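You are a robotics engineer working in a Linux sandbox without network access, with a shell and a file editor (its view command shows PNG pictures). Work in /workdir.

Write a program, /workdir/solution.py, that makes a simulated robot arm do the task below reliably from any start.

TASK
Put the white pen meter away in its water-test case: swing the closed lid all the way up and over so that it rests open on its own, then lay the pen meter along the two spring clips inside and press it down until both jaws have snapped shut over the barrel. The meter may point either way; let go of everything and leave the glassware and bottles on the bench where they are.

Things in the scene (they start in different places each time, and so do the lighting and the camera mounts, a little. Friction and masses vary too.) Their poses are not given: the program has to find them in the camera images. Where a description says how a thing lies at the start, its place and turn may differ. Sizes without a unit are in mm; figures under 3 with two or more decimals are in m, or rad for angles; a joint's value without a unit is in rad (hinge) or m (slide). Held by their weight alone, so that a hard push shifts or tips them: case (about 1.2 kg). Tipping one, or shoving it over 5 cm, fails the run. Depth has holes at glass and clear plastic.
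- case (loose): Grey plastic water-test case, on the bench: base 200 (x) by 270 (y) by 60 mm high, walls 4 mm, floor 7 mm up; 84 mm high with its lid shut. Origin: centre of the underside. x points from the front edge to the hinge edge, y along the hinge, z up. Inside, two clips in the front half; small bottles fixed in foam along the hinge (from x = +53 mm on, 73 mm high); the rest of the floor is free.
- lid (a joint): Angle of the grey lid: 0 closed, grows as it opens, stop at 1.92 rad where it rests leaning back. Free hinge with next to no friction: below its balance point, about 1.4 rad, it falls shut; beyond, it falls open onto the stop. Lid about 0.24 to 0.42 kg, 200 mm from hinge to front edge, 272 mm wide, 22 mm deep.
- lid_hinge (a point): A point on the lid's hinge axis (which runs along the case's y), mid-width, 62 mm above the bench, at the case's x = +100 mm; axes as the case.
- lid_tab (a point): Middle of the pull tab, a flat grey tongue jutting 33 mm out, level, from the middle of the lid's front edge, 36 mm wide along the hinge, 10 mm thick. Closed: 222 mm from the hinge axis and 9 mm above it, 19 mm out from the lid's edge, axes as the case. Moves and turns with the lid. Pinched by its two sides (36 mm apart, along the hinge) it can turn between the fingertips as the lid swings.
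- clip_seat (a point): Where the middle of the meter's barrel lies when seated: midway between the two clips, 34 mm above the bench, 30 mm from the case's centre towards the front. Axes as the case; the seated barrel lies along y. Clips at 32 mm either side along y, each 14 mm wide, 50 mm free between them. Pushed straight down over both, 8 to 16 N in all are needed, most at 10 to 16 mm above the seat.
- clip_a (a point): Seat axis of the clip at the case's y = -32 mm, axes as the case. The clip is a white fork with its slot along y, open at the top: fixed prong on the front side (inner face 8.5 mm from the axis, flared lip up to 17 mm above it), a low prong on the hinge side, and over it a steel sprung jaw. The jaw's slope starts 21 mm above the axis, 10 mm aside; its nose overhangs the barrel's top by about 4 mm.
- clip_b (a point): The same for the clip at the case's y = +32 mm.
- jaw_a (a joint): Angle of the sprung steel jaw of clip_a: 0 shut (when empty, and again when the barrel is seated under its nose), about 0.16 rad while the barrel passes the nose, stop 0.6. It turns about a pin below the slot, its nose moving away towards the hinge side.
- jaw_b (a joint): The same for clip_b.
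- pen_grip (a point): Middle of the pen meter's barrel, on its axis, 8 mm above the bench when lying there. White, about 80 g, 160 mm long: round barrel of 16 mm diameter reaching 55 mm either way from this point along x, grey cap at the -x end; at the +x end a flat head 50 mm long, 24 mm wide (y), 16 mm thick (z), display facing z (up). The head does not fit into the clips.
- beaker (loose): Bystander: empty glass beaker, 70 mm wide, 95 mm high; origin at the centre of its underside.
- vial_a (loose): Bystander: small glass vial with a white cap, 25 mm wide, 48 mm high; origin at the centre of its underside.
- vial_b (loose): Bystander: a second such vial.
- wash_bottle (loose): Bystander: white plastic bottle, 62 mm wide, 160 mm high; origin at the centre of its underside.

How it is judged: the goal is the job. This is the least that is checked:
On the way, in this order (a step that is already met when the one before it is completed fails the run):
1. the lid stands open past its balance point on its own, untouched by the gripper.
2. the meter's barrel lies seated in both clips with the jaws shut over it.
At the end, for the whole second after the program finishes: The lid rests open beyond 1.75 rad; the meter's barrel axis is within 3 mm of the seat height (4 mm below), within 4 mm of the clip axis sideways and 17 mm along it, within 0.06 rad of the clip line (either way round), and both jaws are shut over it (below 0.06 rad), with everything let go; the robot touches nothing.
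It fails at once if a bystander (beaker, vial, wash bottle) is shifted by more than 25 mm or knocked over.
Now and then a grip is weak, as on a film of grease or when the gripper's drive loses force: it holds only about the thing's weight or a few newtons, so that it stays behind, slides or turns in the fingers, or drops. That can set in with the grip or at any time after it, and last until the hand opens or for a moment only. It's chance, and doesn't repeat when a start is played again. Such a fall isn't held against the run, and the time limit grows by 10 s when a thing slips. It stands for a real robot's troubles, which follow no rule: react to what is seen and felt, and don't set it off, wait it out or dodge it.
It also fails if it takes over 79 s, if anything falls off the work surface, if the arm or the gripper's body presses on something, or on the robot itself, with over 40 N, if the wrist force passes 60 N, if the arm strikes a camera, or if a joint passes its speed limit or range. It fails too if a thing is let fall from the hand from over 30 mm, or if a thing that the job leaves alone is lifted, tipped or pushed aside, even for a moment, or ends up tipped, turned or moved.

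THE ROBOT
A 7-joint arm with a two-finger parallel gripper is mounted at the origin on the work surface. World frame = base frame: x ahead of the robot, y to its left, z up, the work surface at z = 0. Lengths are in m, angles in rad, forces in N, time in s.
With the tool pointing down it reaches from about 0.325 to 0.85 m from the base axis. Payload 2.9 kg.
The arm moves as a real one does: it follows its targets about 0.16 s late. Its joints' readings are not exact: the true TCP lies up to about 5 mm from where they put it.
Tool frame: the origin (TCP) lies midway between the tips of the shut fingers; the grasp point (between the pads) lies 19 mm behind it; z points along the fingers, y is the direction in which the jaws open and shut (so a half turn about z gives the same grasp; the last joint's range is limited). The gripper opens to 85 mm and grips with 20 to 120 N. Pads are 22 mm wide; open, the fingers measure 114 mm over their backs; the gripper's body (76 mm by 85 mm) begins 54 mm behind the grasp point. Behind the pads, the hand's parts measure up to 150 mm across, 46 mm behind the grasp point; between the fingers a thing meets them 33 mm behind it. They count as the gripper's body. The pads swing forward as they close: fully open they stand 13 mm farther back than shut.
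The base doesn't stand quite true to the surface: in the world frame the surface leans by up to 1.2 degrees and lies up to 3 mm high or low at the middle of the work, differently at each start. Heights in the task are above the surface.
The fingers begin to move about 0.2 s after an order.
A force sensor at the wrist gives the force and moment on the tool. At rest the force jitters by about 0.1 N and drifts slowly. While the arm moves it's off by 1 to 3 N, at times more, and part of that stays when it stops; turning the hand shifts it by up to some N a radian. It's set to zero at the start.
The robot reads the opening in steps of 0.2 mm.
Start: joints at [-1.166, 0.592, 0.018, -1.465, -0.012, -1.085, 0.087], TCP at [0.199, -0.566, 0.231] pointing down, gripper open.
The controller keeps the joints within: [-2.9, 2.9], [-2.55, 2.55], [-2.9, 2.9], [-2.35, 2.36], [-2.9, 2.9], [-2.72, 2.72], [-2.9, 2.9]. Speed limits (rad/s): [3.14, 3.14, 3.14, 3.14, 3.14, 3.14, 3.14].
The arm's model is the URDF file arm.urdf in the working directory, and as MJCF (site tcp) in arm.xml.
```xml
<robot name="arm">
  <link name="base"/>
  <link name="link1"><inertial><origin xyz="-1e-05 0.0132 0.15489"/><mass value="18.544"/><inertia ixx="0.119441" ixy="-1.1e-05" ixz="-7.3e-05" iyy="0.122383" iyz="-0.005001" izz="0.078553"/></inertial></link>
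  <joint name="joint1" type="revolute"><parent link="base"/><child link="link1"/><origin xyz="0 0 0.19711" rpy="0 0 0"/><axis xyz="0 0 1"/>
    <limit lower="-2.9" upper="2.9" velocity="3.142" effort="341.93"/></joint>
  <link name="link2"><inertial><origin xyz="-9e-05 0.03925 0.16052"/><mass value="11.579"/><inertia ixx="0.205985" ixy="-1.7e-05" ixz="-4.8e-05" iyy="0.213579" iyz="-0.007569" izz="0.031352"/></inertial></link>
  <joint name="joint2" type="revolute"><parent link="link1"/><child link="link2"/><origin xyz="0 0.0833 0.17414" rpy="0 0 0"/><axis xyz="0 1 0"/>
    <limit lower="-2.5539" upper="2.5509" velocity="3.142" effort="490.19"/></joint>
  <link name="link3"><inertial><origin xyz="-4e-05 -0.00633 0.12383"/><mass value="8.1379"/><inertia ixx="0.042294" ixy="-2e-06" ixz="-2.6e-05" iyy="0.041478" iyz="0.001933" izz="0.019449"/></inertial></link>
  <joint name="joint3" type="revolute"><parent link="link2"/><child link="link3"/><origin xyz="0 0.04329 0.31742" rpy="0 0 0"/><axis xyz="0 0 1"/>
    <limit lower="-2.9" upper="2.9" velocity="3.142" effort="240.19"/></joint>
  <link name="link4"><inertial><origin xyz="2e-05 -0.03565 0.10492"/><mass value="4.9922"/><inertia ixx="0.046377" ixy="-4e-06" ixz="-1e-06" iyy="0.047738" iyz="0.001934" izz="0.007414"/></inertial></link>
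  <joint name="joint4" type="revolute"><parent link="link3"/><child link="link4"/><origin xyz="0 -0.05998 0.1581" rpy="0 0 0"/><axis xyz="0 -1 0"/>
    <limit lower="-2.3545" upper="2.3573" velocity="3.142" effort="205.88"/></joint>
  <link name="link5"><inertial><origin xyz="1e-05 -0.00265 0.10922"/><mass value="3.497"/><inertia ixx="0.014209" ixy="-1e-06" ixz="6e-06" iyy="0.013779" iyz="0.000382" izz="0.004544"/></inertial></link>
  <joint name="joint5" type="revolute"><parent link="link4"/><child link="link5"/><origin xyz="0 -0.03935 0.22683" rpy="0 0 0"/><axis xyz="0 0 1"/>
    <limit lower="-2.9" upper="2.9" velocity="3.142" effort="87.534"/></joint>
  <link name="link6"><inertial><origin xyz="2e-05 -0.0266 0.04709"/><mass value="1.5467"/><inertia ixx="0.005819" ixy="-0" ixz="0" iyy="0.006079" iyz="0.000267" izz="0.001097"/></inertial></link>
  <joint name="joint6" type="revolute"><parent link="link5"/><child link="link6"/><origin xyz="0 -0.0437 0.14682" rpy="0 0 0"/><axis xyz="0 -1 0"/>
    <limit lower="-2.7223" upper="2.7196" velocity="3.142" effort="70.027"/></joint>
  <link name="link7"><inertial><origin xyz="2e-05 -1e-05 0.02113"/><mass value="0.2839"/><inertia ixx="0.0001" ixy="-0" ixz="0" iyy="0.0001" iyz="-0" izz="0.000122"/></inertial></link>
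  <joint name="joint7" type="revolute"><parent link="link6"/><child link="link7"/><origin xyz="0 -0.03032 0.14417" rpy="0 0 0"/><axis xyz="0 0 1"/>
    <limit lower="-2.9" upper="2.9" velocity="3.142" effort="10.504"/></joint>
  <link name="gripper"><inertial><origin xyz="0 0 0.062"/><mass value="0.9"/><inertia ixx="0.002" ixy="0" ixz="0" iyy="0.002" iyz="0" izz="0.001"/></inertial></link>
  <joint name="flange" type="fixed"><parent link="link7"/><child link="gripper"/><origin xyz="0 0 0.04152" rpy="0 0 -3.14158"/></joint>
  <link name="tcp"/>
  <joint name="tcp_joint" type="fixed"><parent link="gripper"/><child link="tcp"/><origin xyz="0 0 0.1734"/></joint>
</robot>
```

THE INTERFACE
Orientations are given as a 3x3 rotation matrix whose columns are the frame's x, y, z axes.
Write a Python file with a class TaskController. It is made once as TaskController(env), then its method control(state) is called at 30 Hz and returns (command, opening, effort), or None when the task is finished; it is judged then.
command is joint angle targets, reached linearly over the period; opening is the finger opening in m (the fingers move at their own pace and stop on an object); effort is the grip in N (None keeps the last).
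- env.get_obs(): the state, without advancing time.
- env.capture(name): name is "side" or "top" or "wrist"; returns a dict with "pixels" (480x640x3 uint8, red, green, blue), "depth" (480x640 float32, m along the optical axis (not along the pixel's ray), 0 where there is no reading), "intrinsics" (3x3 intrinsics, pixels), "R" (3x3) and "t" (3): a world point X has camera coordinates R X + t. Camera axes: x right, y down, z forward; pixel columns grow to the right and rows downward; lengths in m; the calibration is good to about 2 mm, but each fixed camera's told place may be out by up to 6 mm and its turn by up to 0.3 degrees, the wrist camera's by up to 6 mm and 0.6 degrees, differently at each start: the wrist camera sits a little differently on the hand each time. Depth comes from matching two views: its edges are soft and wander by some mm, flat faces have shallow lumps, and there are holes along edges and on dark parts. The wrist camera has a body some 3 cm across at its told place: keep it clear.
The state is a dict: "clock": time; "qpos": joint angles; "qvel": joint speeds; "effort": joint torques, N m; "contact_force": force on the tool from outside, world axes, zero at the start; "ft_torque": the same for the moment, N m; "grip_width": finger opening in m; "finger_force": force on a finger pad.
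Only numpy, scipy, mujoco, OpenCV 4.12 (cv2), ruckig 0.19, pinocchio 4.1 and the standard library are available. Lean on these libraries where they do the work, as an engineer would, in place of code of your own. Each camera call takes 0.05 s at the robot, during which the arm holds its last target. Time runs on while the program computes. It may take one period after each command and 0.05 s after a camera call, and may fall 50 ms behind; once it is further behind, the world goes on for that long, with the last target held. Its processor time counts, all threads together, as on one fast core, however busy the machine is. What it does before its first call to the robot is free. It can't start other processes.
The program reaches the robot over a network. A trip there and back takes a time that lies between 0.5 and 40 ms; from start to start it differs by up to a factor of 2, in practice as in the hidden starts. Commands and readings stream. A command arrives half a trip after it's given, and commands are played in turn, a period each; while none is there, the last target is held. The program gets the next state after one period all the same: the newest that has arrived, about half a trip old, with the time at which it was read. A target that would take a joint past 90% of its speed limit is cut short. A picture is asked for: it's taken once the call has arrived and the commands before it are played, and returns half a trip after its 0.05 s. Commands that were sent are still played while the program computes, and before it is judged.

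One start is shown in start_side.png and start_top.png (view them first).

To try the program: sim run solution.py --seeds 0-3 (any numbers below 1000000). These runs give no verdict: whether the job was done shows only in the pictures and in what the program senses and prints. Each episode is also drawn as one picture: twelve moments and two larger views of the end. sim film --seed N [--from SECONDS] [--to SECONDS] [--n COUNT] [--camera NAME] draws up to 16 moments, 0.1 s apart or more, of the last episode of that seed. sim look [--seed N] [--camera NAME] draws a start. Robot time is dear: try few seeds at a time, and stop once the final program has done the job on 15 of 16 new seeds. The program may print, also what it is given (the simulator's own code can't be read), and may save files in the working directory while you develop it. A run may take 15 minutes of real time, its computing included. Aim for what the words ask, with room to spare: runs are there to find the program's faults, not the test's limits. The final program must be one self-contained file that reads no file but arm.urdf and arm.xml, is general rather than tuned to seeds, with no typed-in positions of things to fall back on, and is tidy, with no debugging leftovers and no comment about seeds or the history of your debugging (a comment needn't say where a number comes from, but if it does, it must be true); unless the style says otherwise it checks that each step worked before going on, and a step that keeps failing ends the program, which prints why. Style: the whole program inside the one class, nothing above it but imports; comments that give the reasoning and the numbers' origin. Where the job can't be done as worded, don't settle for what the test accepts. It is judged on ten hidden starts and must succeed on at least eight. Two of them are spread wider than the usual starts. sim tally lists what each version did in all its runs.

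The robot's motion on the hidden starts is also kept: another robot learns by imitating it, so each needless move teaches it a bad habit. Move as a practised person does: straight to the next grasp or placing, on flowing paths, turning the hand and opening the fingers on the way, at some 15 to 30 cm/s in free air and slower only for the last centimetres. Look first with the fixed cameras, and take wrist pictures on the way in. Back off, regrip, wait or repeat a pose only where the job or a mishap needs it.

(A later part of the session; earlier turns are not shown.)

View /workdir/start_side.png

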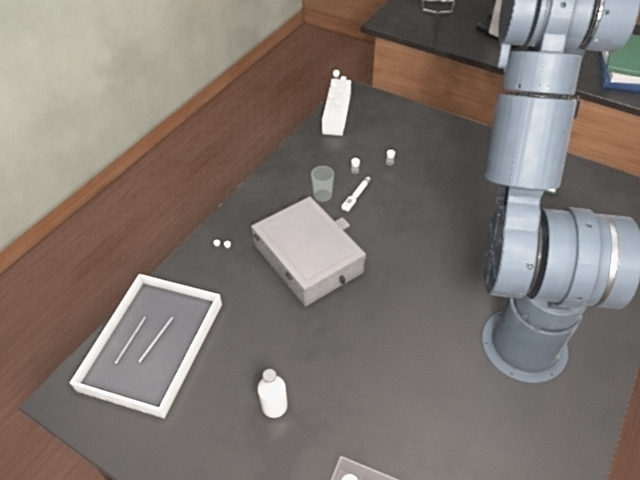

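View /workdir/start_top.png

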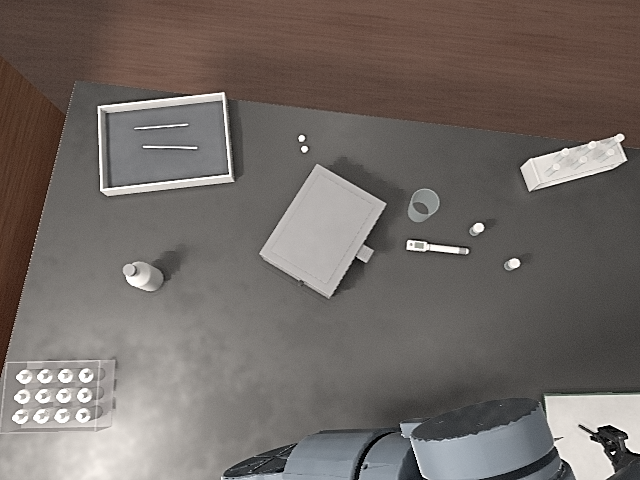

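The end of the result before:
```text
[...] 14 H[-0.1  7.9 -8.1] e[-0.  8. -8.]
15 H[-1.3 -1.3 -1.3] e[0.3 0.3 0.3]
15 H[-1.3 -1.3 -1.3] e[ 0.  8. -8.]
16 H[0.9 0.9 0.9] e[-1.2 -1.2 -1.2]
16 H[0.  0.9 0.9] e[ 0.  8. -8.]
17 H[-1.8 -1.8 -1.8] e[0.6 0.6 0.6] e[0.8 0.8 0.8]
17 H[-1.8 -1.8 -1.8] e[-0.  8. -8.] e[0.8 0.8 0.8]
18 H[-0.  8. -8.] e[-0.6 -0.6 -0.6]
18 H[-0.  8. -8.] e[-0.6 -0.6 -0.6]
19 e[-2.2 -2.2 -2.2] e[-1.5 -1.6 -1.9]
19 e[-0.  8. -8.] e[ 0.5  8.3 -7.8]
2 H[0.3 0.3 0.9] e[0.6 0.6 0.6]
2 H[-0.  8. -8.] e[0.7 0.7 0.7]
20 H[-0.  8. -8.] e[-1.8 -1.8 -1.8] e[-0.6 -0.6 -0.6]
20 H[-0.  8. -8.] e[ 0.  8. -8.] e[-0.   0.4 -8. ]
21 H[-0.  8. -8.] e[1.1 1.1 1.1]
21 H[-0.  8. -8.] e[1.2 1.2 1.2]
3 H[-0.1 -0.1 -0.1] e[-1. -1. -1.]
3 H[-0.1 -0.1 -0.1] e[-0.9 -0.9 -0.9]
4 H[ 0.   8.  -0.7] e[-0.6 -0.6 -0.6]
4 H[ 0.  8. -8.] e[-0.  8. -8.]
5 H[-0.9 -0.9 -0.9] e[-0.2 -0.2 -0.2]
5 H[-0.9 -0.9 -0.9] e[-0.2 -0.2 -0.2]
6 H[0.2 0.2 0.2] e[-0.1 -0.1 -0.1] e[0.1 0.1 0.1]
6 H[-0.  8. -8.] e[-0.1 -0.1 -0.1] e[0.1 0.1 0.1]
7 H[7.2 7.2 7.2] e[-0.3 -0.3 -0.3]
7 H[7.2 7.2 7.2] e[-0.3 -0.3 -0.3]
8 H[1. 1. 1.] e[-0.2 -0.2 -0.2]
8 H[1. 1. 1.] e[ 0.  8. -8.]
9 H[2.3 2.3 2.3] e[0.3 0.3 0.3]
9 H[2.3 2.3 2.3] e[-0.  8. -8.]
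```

```bash
cd /workdir; f(){ sim run solution.py --seeds $1 | sed 's/(forces smoothed.*limit)//' | grep -v printed:; }; f 1002; f 2000-2007
```

```text
seed 1002: ran (17.34 s)
  peaks : {'wrist_N': 10.1, 'joint_speed': 0.25}
    Done: the lid rests open and the meter is seated.
seed 1002 drawn, picture: /workdir/pics/film_62_1002.png
1 run
seed 2000: ran (18.84 s)
  peaks : {'wrist_N': 11.67, 'joint_speed': 0.26}
    Done: the lid rests open and the meter is seated.
seed 2001: ran (23.18 s)
  peaks : {'wrist_N': 15.36, 'joint_speed': 0.44}
    12.2 s: the meter slipped out of the fingers.
    15.2 s: the meter slipped out of the fingers.
    Done: the lid rests open and the meter is seated.
seed 2002: ran (19.23 s)
  peaks : {'wrist_N': 9.86, 'joint_speed': 0.42}
    Done: the lid rests open and the meter is seated.
seed 2003: ran (18.55 s)
  peaks : {'wrist_N': 17.65, 'joint_speed': 0.46}
    Done: the lid rests open and the meter is seated.
seed 2004: ran (17.25 s)
  peaks : {'wrist_N': 14.03, 'joint_speed': 0.63}
    Done: the lid rests open and the meter is seated.
seed 2005: ran (18.01 s)
  peaks : {'wrist_N': 14.1, 'joint_speed': 0.37}
    Done: the lid rests open and the meter is seated.
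seed 2006: ran (17.1 s)
  peaks : {'wrist_N': 10.34, 'joint_speed': 0.38}
    Done: the lid rests open and the meter is seated.
seed 2007: ran (17.74 s)
  peaks : {'wrist_N': 13.51, 'joint_speed': 0.43}
    Done: the lid rests open and the meter is seated.
seed 2000 drawn, picture: /workdir/pics/film_70_2000.png
seed 2001 drawn, picture: /workdir/pics/film_70_2001.png
seed 2002 drawn, picture: /workdir/pics/film_70_2002.png
seed 2003 drawn, picture: /workdir/pics/film_70_2003.png
seed 2004 drawn, picture: /workdir/pics/film_70_2004.png
seed 2005 drawn, picture: /workdir/pics/film_70_2005.png
seed 2006 drawn, picture: /workdir/pics/film_70_2006.png
seed 2007 drawn, picture: /workdir/pics/film_70_2007.png
8 run
```

```bash
cd /workdir; a=$(sim film --seed 2001 --from 10.8 --to 11.5 --n 8 --camera wrist | awk '{print $2}'); cp $a dev/a.png; a=$(sim film --seed 2001 --from 13.8 --to 14.5 --n 8 --camera wrist | awk '{print $2}'); cp $a dev/b.png; a=$(sim film --seed 2001 --from 16.8 --to 17.5 --n 8 --camera wrist | awk '{print $2}'); python -c "
import cv2,numpy as np;cv2.imwrite('dev/a.png',np.vstack([cv2.imread(f) for f in('dev/a.png','dev/b.png','$a')]))"; sim run solution.py --seeds 2008-2015 | sed 's/(forces smoothed.*limit)//' | grep -v printed:
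```

View /workdir/dev/a.png

```text
seed 2008: ran (17.05 s)
  peaks : {'wrist_N': 9.68, 'joint_speed': 0.28}
    Done: the lid rests open and the meter is seated.
seed 2009: ran (18.12 s)
  peaks : {'wrist_N': 10.82, 'joint_speed': 0.5}
    Done: the lid rests open and the meter is seated.
seed 2010: ran (18.31 s)
  peaks : {'wrist_N': 10.26, 'joint_speed': 0.3}
    Done: the lid rests open and the meter is seated.
seed 2011: ran (17.58 s)
  peaks : {'wrist_N': 10.56, 'joint_speed': 0.39}
    Done: the lid rests open and the meter is seated.
seed 2012: ran (17.14 s)
  peaks : {'wrist_N': 10.86, 'joint_speed': 0.62}
    Done: the lid rests open and the meter is seated.
seed 2013: ran (17.45 s)
  peaks : {'wrist_N': 13.89, 'joint_speed': 0.59}
    Done: the lid rests open and the meter is seated.
seed 2014: ran (17.22 s)
  peaks : {'wrist_N': 11.69, 'joint_speed': 0.51}
    Done: the lid rests open and the meter is seated.
seed 2015: ran (18.13 s)
  peaks : {'wrist_N': 13.99, 'joint_speed': 0.36}
    Done: the lid rests open and the meter is seated.
seed 2008 drawn, picture: /workdir/pics/film_78_2008.png
seed 2009 drawn, picture: /workdir/pics/film_78_2009.png
seed 2010 drawn, picture: /workdir/pics/film_78_2010.png
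seed 2011 drawn, picture: /workdir/pics/film_78_2011.png
seed 2012 drawn, picture: /workdir/pics/film_78_2012.png
seed 2013 drawn, picture: /workdir/pics/film_78_2013.png
seed 2014 drawn, picture: /workdir/pics/film_78_2014.png
seed 2015 drawn, picture: /workdir/pics/film_78_2015.png
8 run
```

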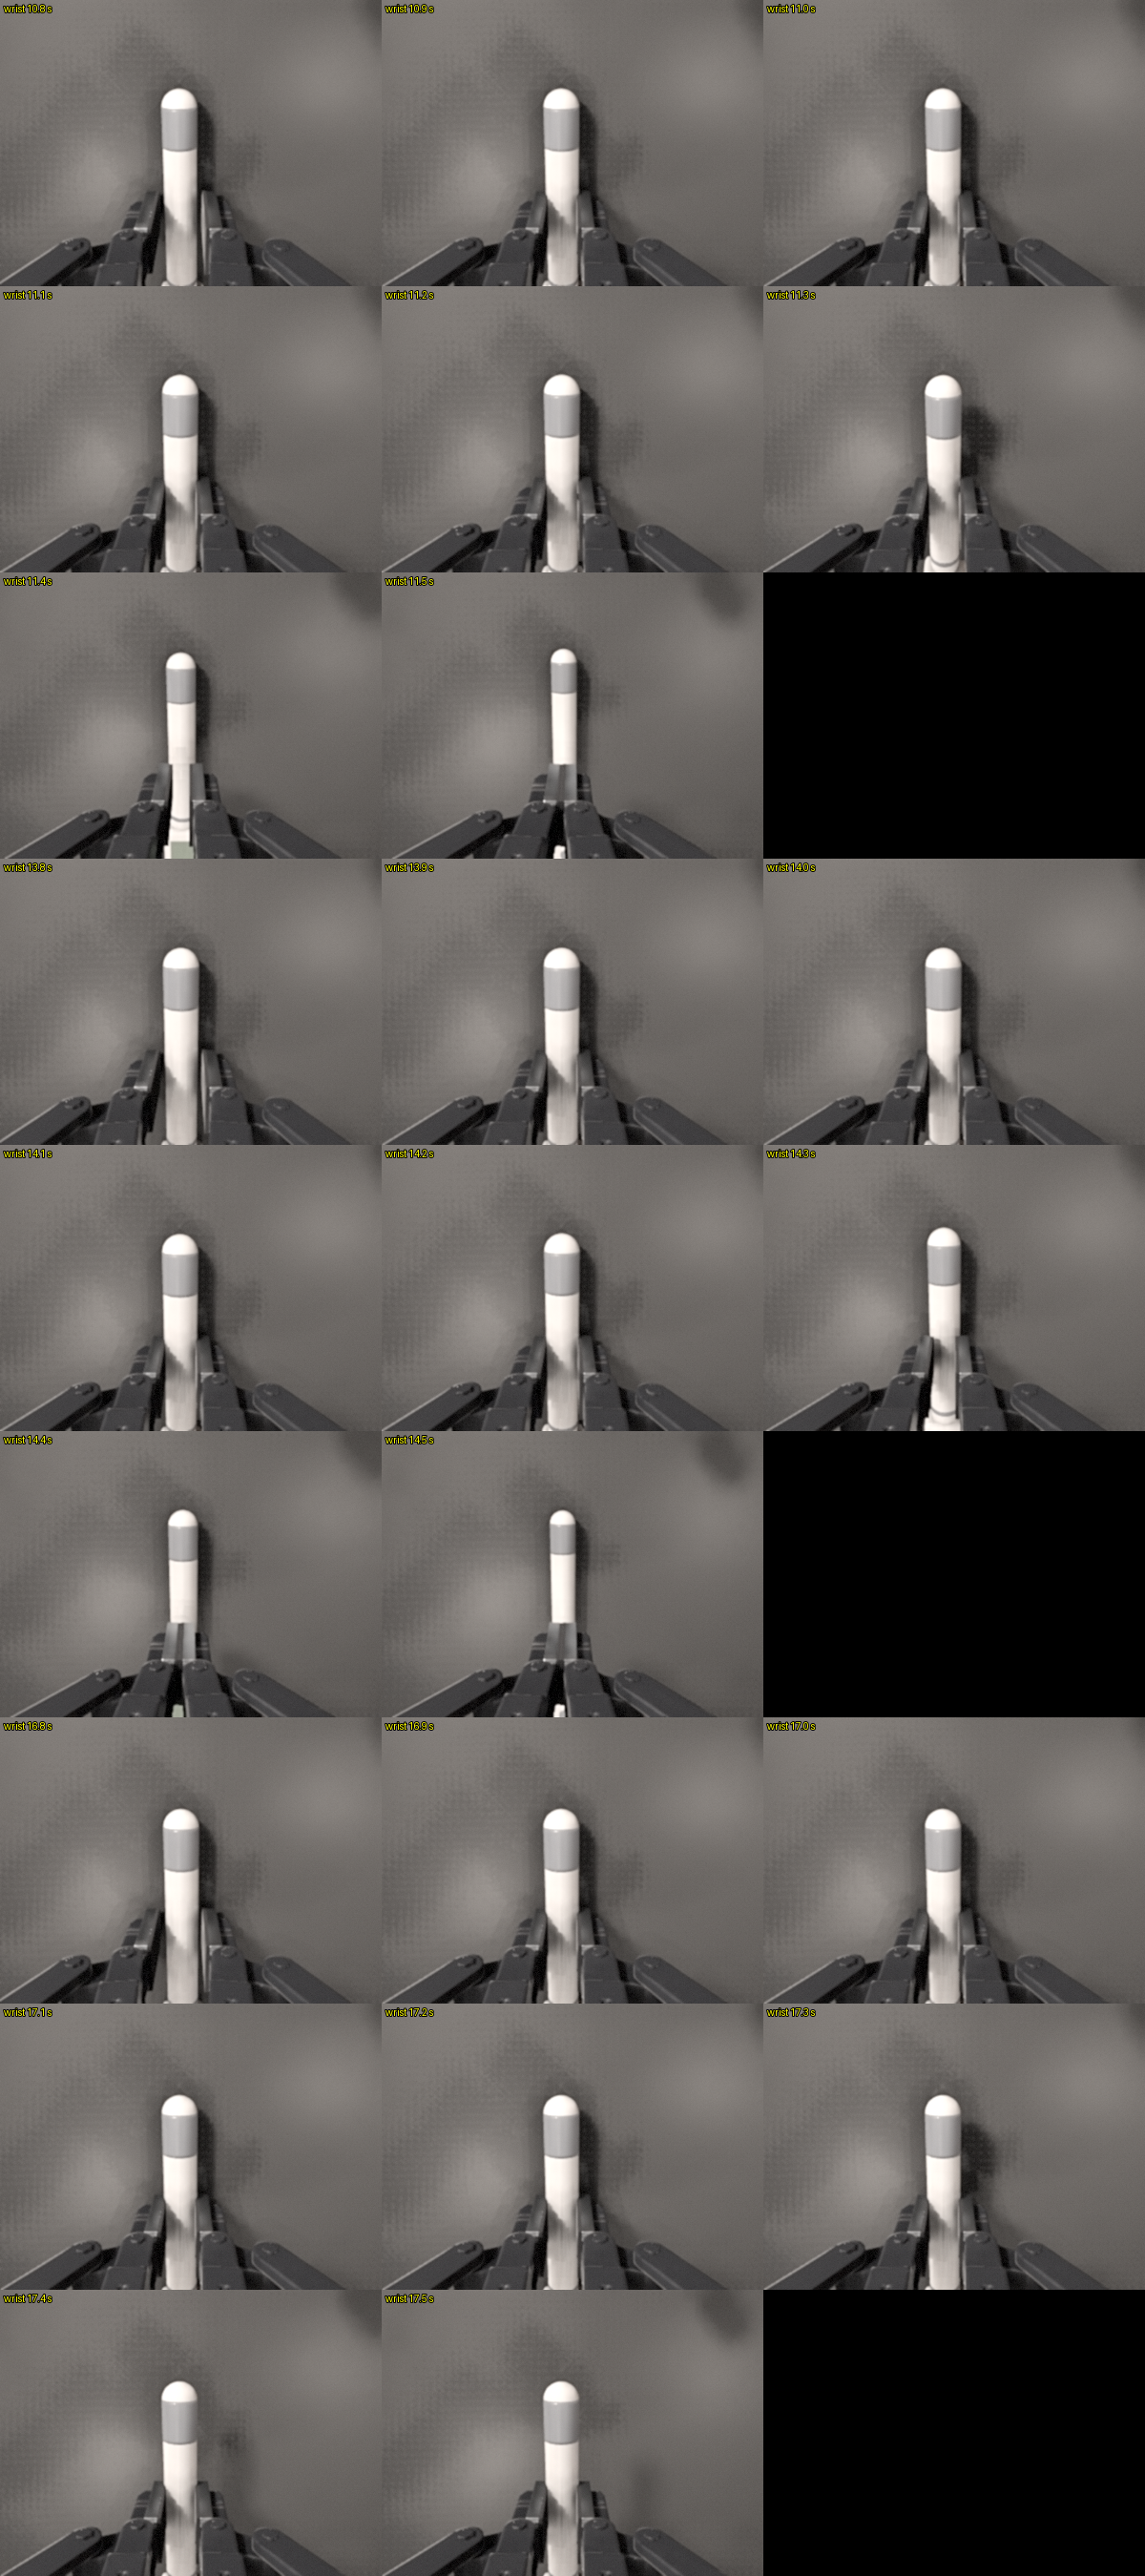

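```bash
cd /workdir; for s in $(seq 2000 2015); do p=$(sim look --seed $s --camera top | grep -o '/workdir/\S*png' | head -1); cp $p dev/look_$s.png; done; python - <<'E'
import cv2,glob,numpy as np
W=[];T=[]
for s in range(2000,2016):
    im=cv2.imread(glob.glob('pics/film_*_%d.png'%s)[0]);w=im[675:,110:490].copy();t=im[675:,600:]
    cv2.putText(w,str(s),(5,25),0,.8,(0,0,255),2);W.append(w)
    l=cv2.resize(cv2.imread('dev/look_%d.png'%s),t.shape[1::-1],interpolation=cv2.INTER_AREA)
    o=np.dstack([t[...,1],t[...,1],l[...,1]])[90:380,60:540].copy();cv2.putText(o,str(s),(5,25),0,.8,(0,255,255),2);T.append(o)
for n,A in(('a',W),('b',T)): cv2.imwrite('dev/%s.png'%n,np.vstack([np.hstack(A[i:i+4]) for i in range(0,16,4)]))
E
sim tally | tail -40
```

View /workdir/dev/a.png

View /workdir/dev/b.png

```text
versions 1-8: 42 runs
version 9, dev/f_drop2.py: 1 runs, on seeds 19; peak wrist force 10 N, highest fall 89 mm, largest shift of a thing to be left alone 0 mm
version 10, dev/f_lid2.py: 1 runs, on seeds 4; peak wrist force 10 N, highest fall 0 mm, largest shift of a thing to be left alone 0 mm
version 11, dev/f_turn.py: 1 runs, on seeds 18; peak wrist force 31 N, highest fall 2 mm, largest shift of a thing to be left alone 0 mm
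version 12, dev/f_turn2.py: 1 runs, on seeds 5; peak wrist force 39 N, highest fall 2 mm, largest shift of a thing to be left alone 0 mm
version 13, dev/f_drop2.py: 1 runs, on seeds 19; peak wrist force 10 N, highest fall 35 mm, largest shift of a thing to be left alone 0 mm
version 14, dev/f_flip.py: 1 runs, on seeds 5; peak wrist force 12 N, highest fall 3 mm, largest shift of a thing to be left alone 0 mm
version 15, dev/f_drop3.py: 2 runs, on seeds 6; peak wrist force 62 N, highest fall 19 mm, largest shift of a thing to be left alone 0 mm
version 16, dev/f_turn3.py: 1 runs, on seeds 20; peak wrist force 11 N, highest fall 1 mm, largest shift of a thing to be left alone 0 mm
version 17, dev/f_weak.py: 1 runs, on seeds 21; peak wrist force 12 N, highest fall 0 mm, largest shift of a thing to be left alone 0 mm
version 18, solution.py: 8 runs, on seeds 1000-1007; peak wrist force 42 N, highest fall 2 mm, largest shift of a thing to be left alone 0 mm
version 19, dev/rec.py: 1 runs, on seeds 1002; peak wrist force 42 N, highest fall 2 mm, largest shift of a thing to be left alone 0 mm
version 20, solution.py as it stands: 17 runs, on seeds 1002,2000-2015; peak wrist force 18 N, highest fall 6 mm, largest shift of a thing to be left alone 15 mm
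```

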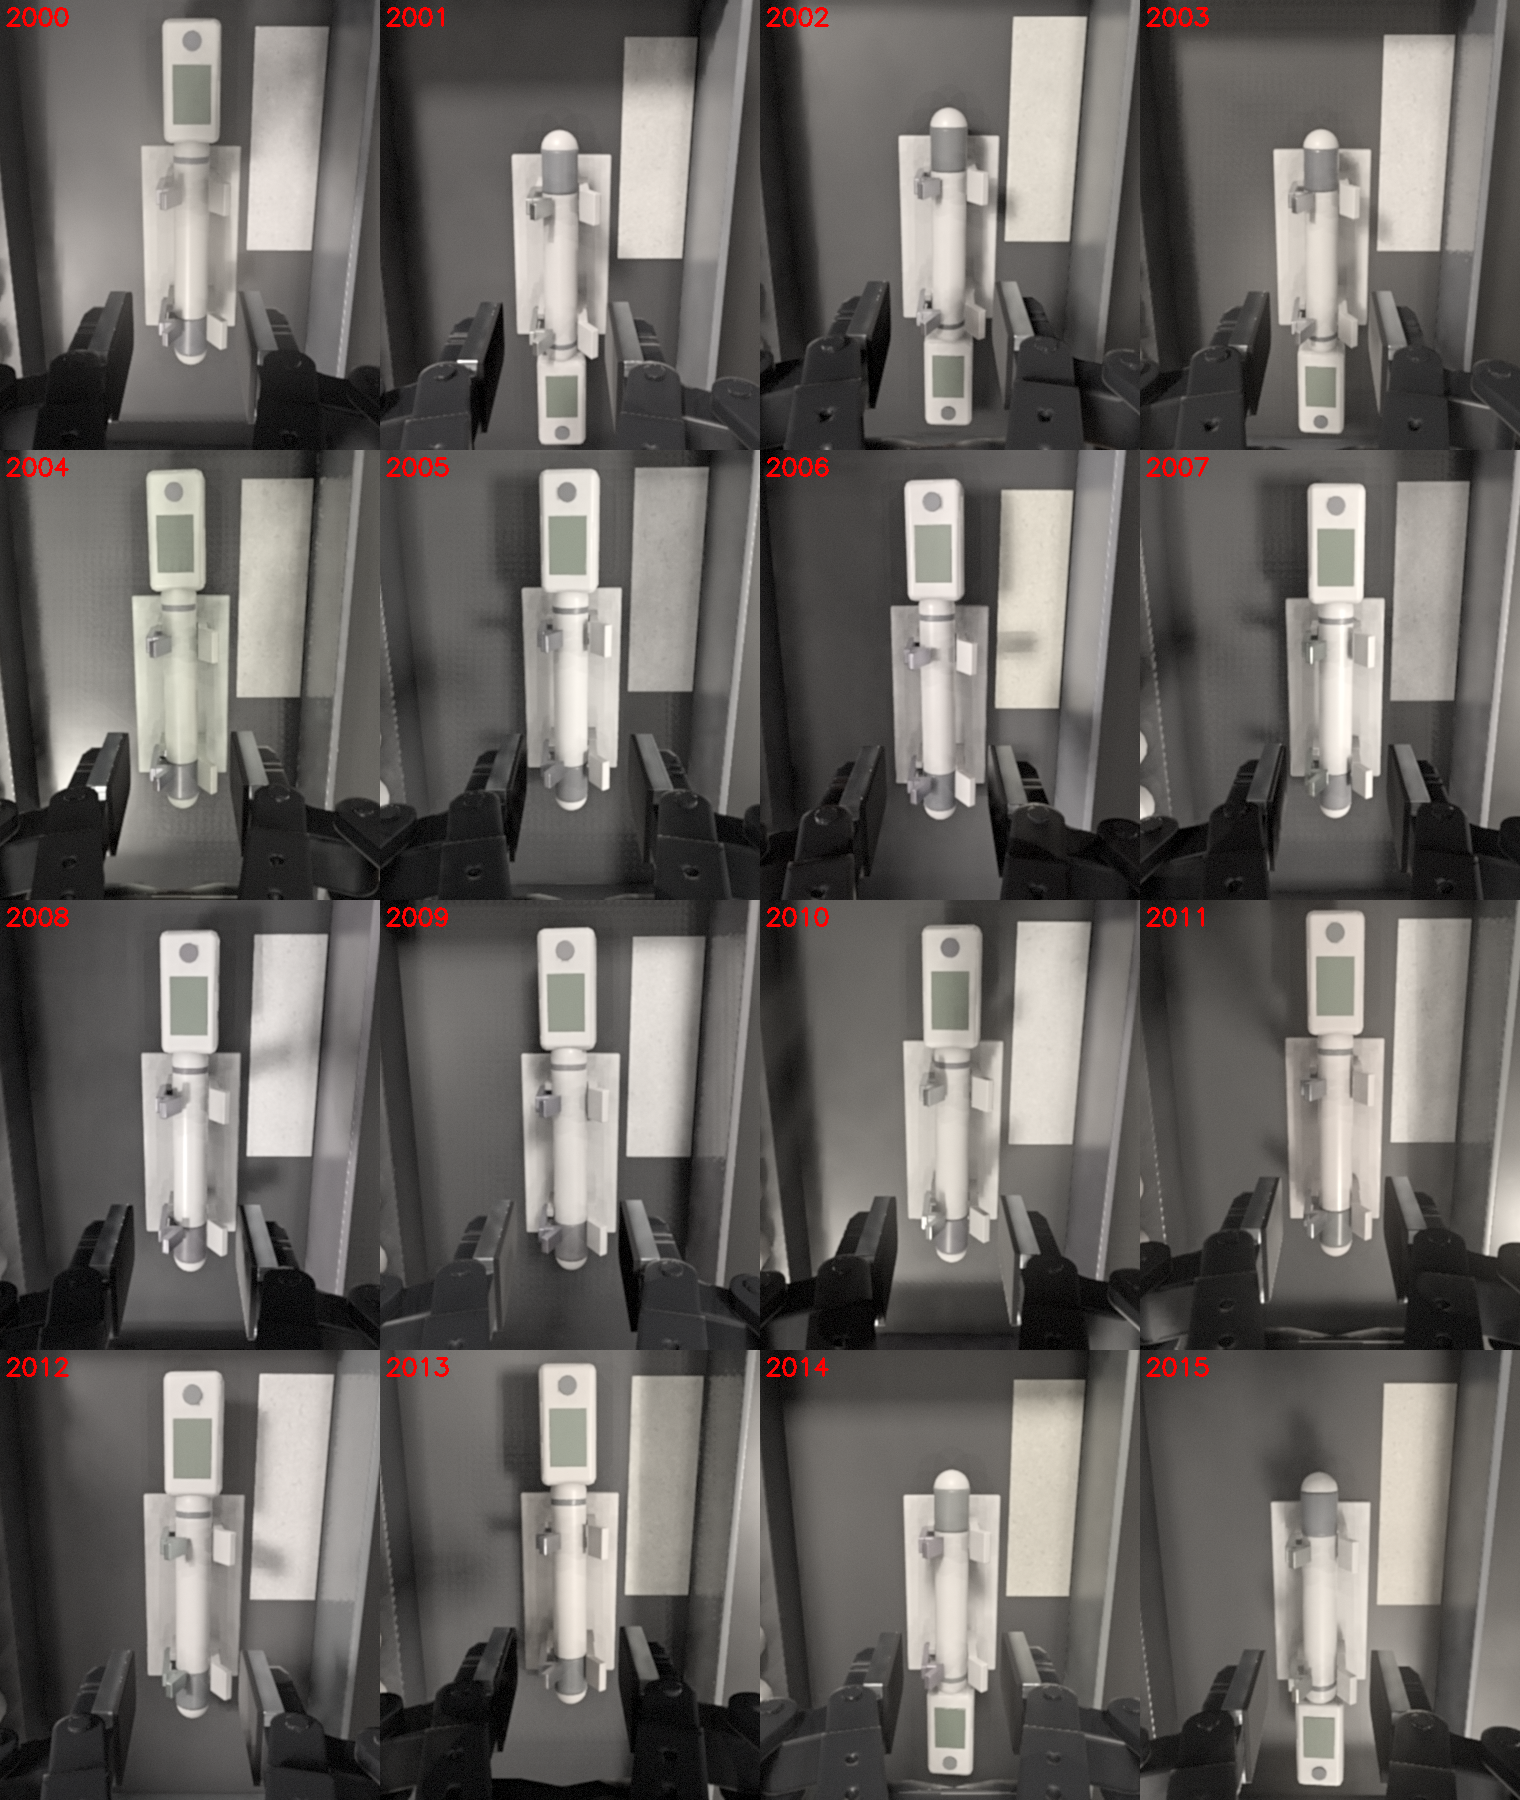

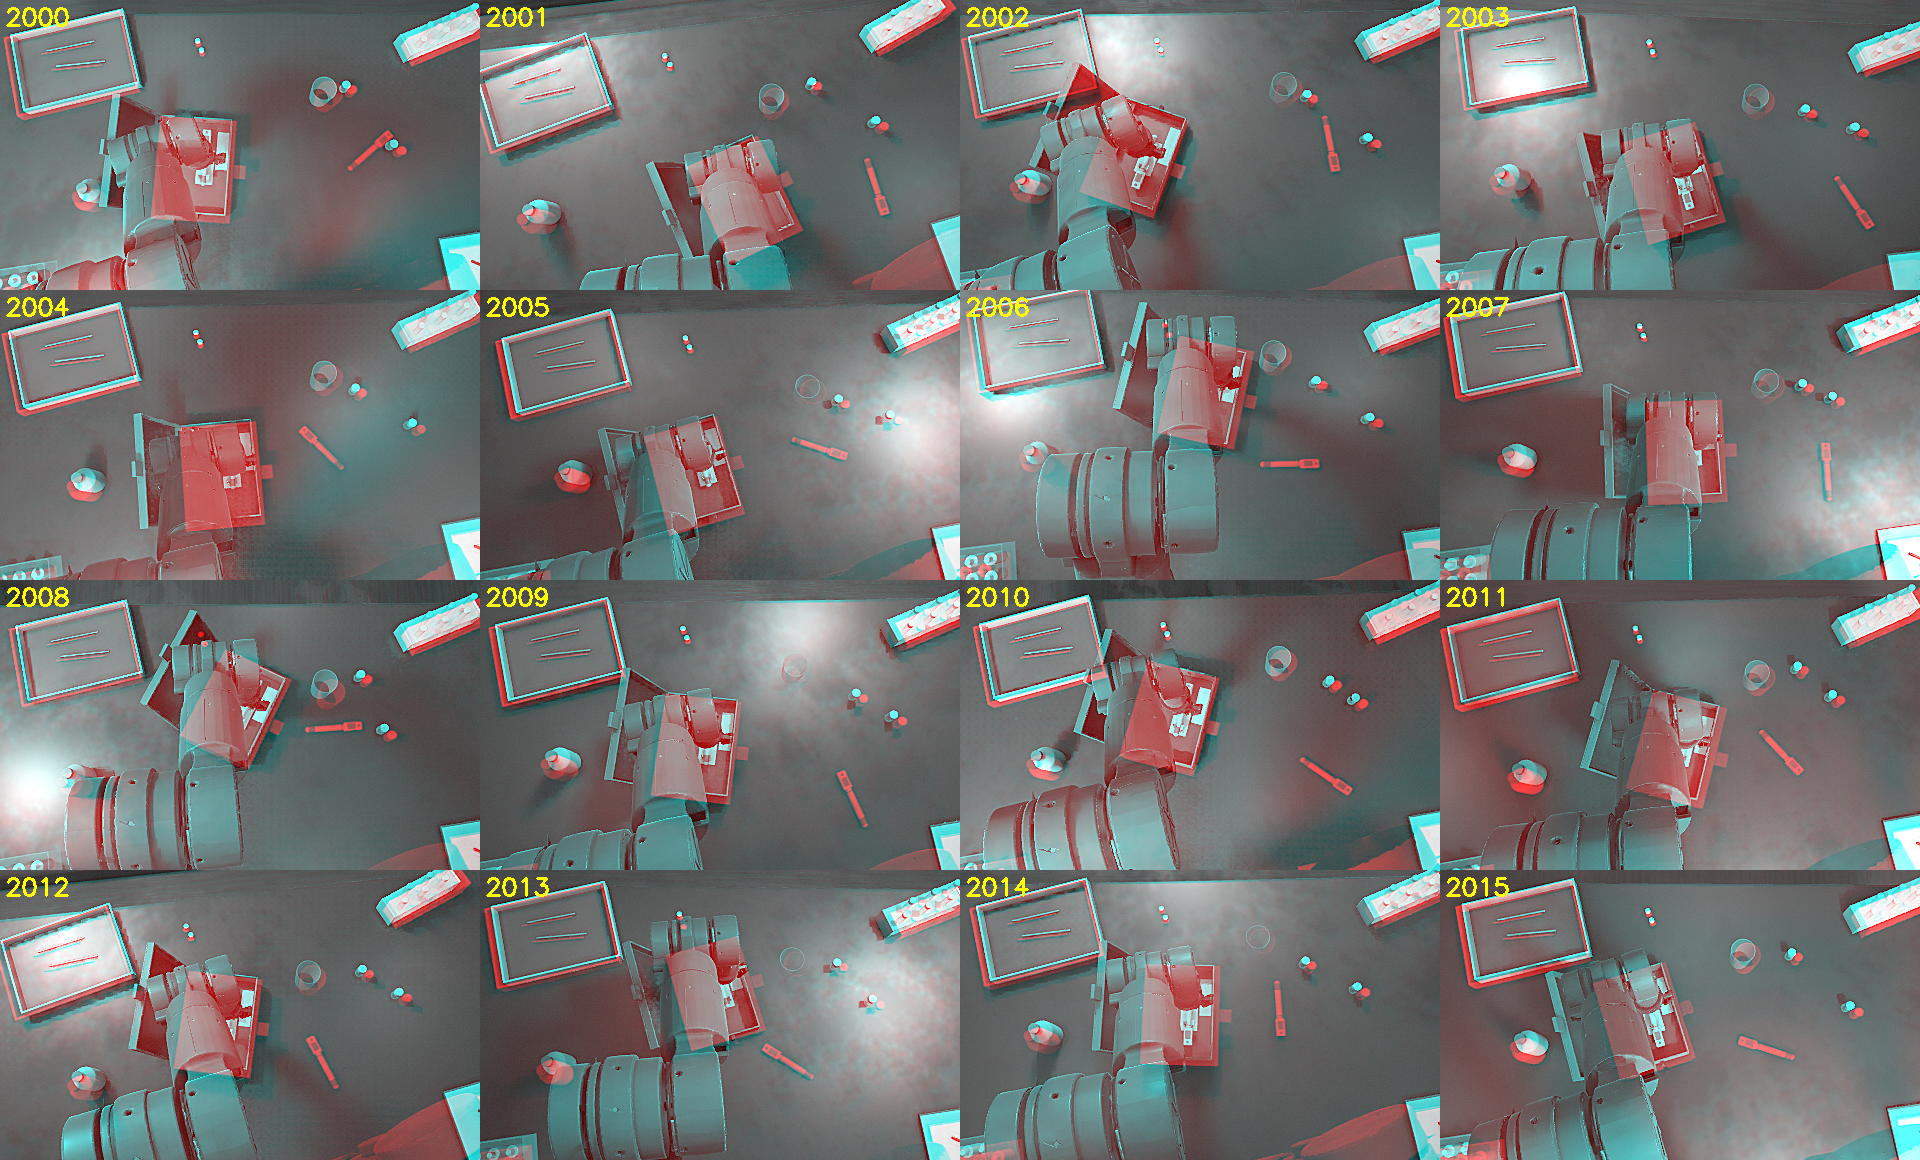

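```bash
cd /workdir; for s in 2000 2008 2002 2006; do a=$(sim film --seed $s --from 0 --to 16.5 --n 2 --camera top | awk '{print $2}'); cp $a dev/t_$s.png; done; a=$(sim film --seed 2008 --from 9.2 --to 12.2 --n 16 --camera wrist | awk '{print $2}'); cp $a dev/b.png; python - <<'E'
import cv2,numpy as np
T=[]
for s in(2000,2008,2002,2006):
    im=cv2.imread('dev/t_%d.png'%s);w=im.shape[1]//2;a,b=im[:,:w,1],im[:,w:,1];T.append(cv2.resize(np.dstack([b,b,a]),(900,675)))
cv2.imwrite('dev/a.png',np.vstack([np.hstack(T[:2]),np.hstack(T[2:])]))
E
```

View /workdir/dev/a.png

View /workdir/dev/b.png

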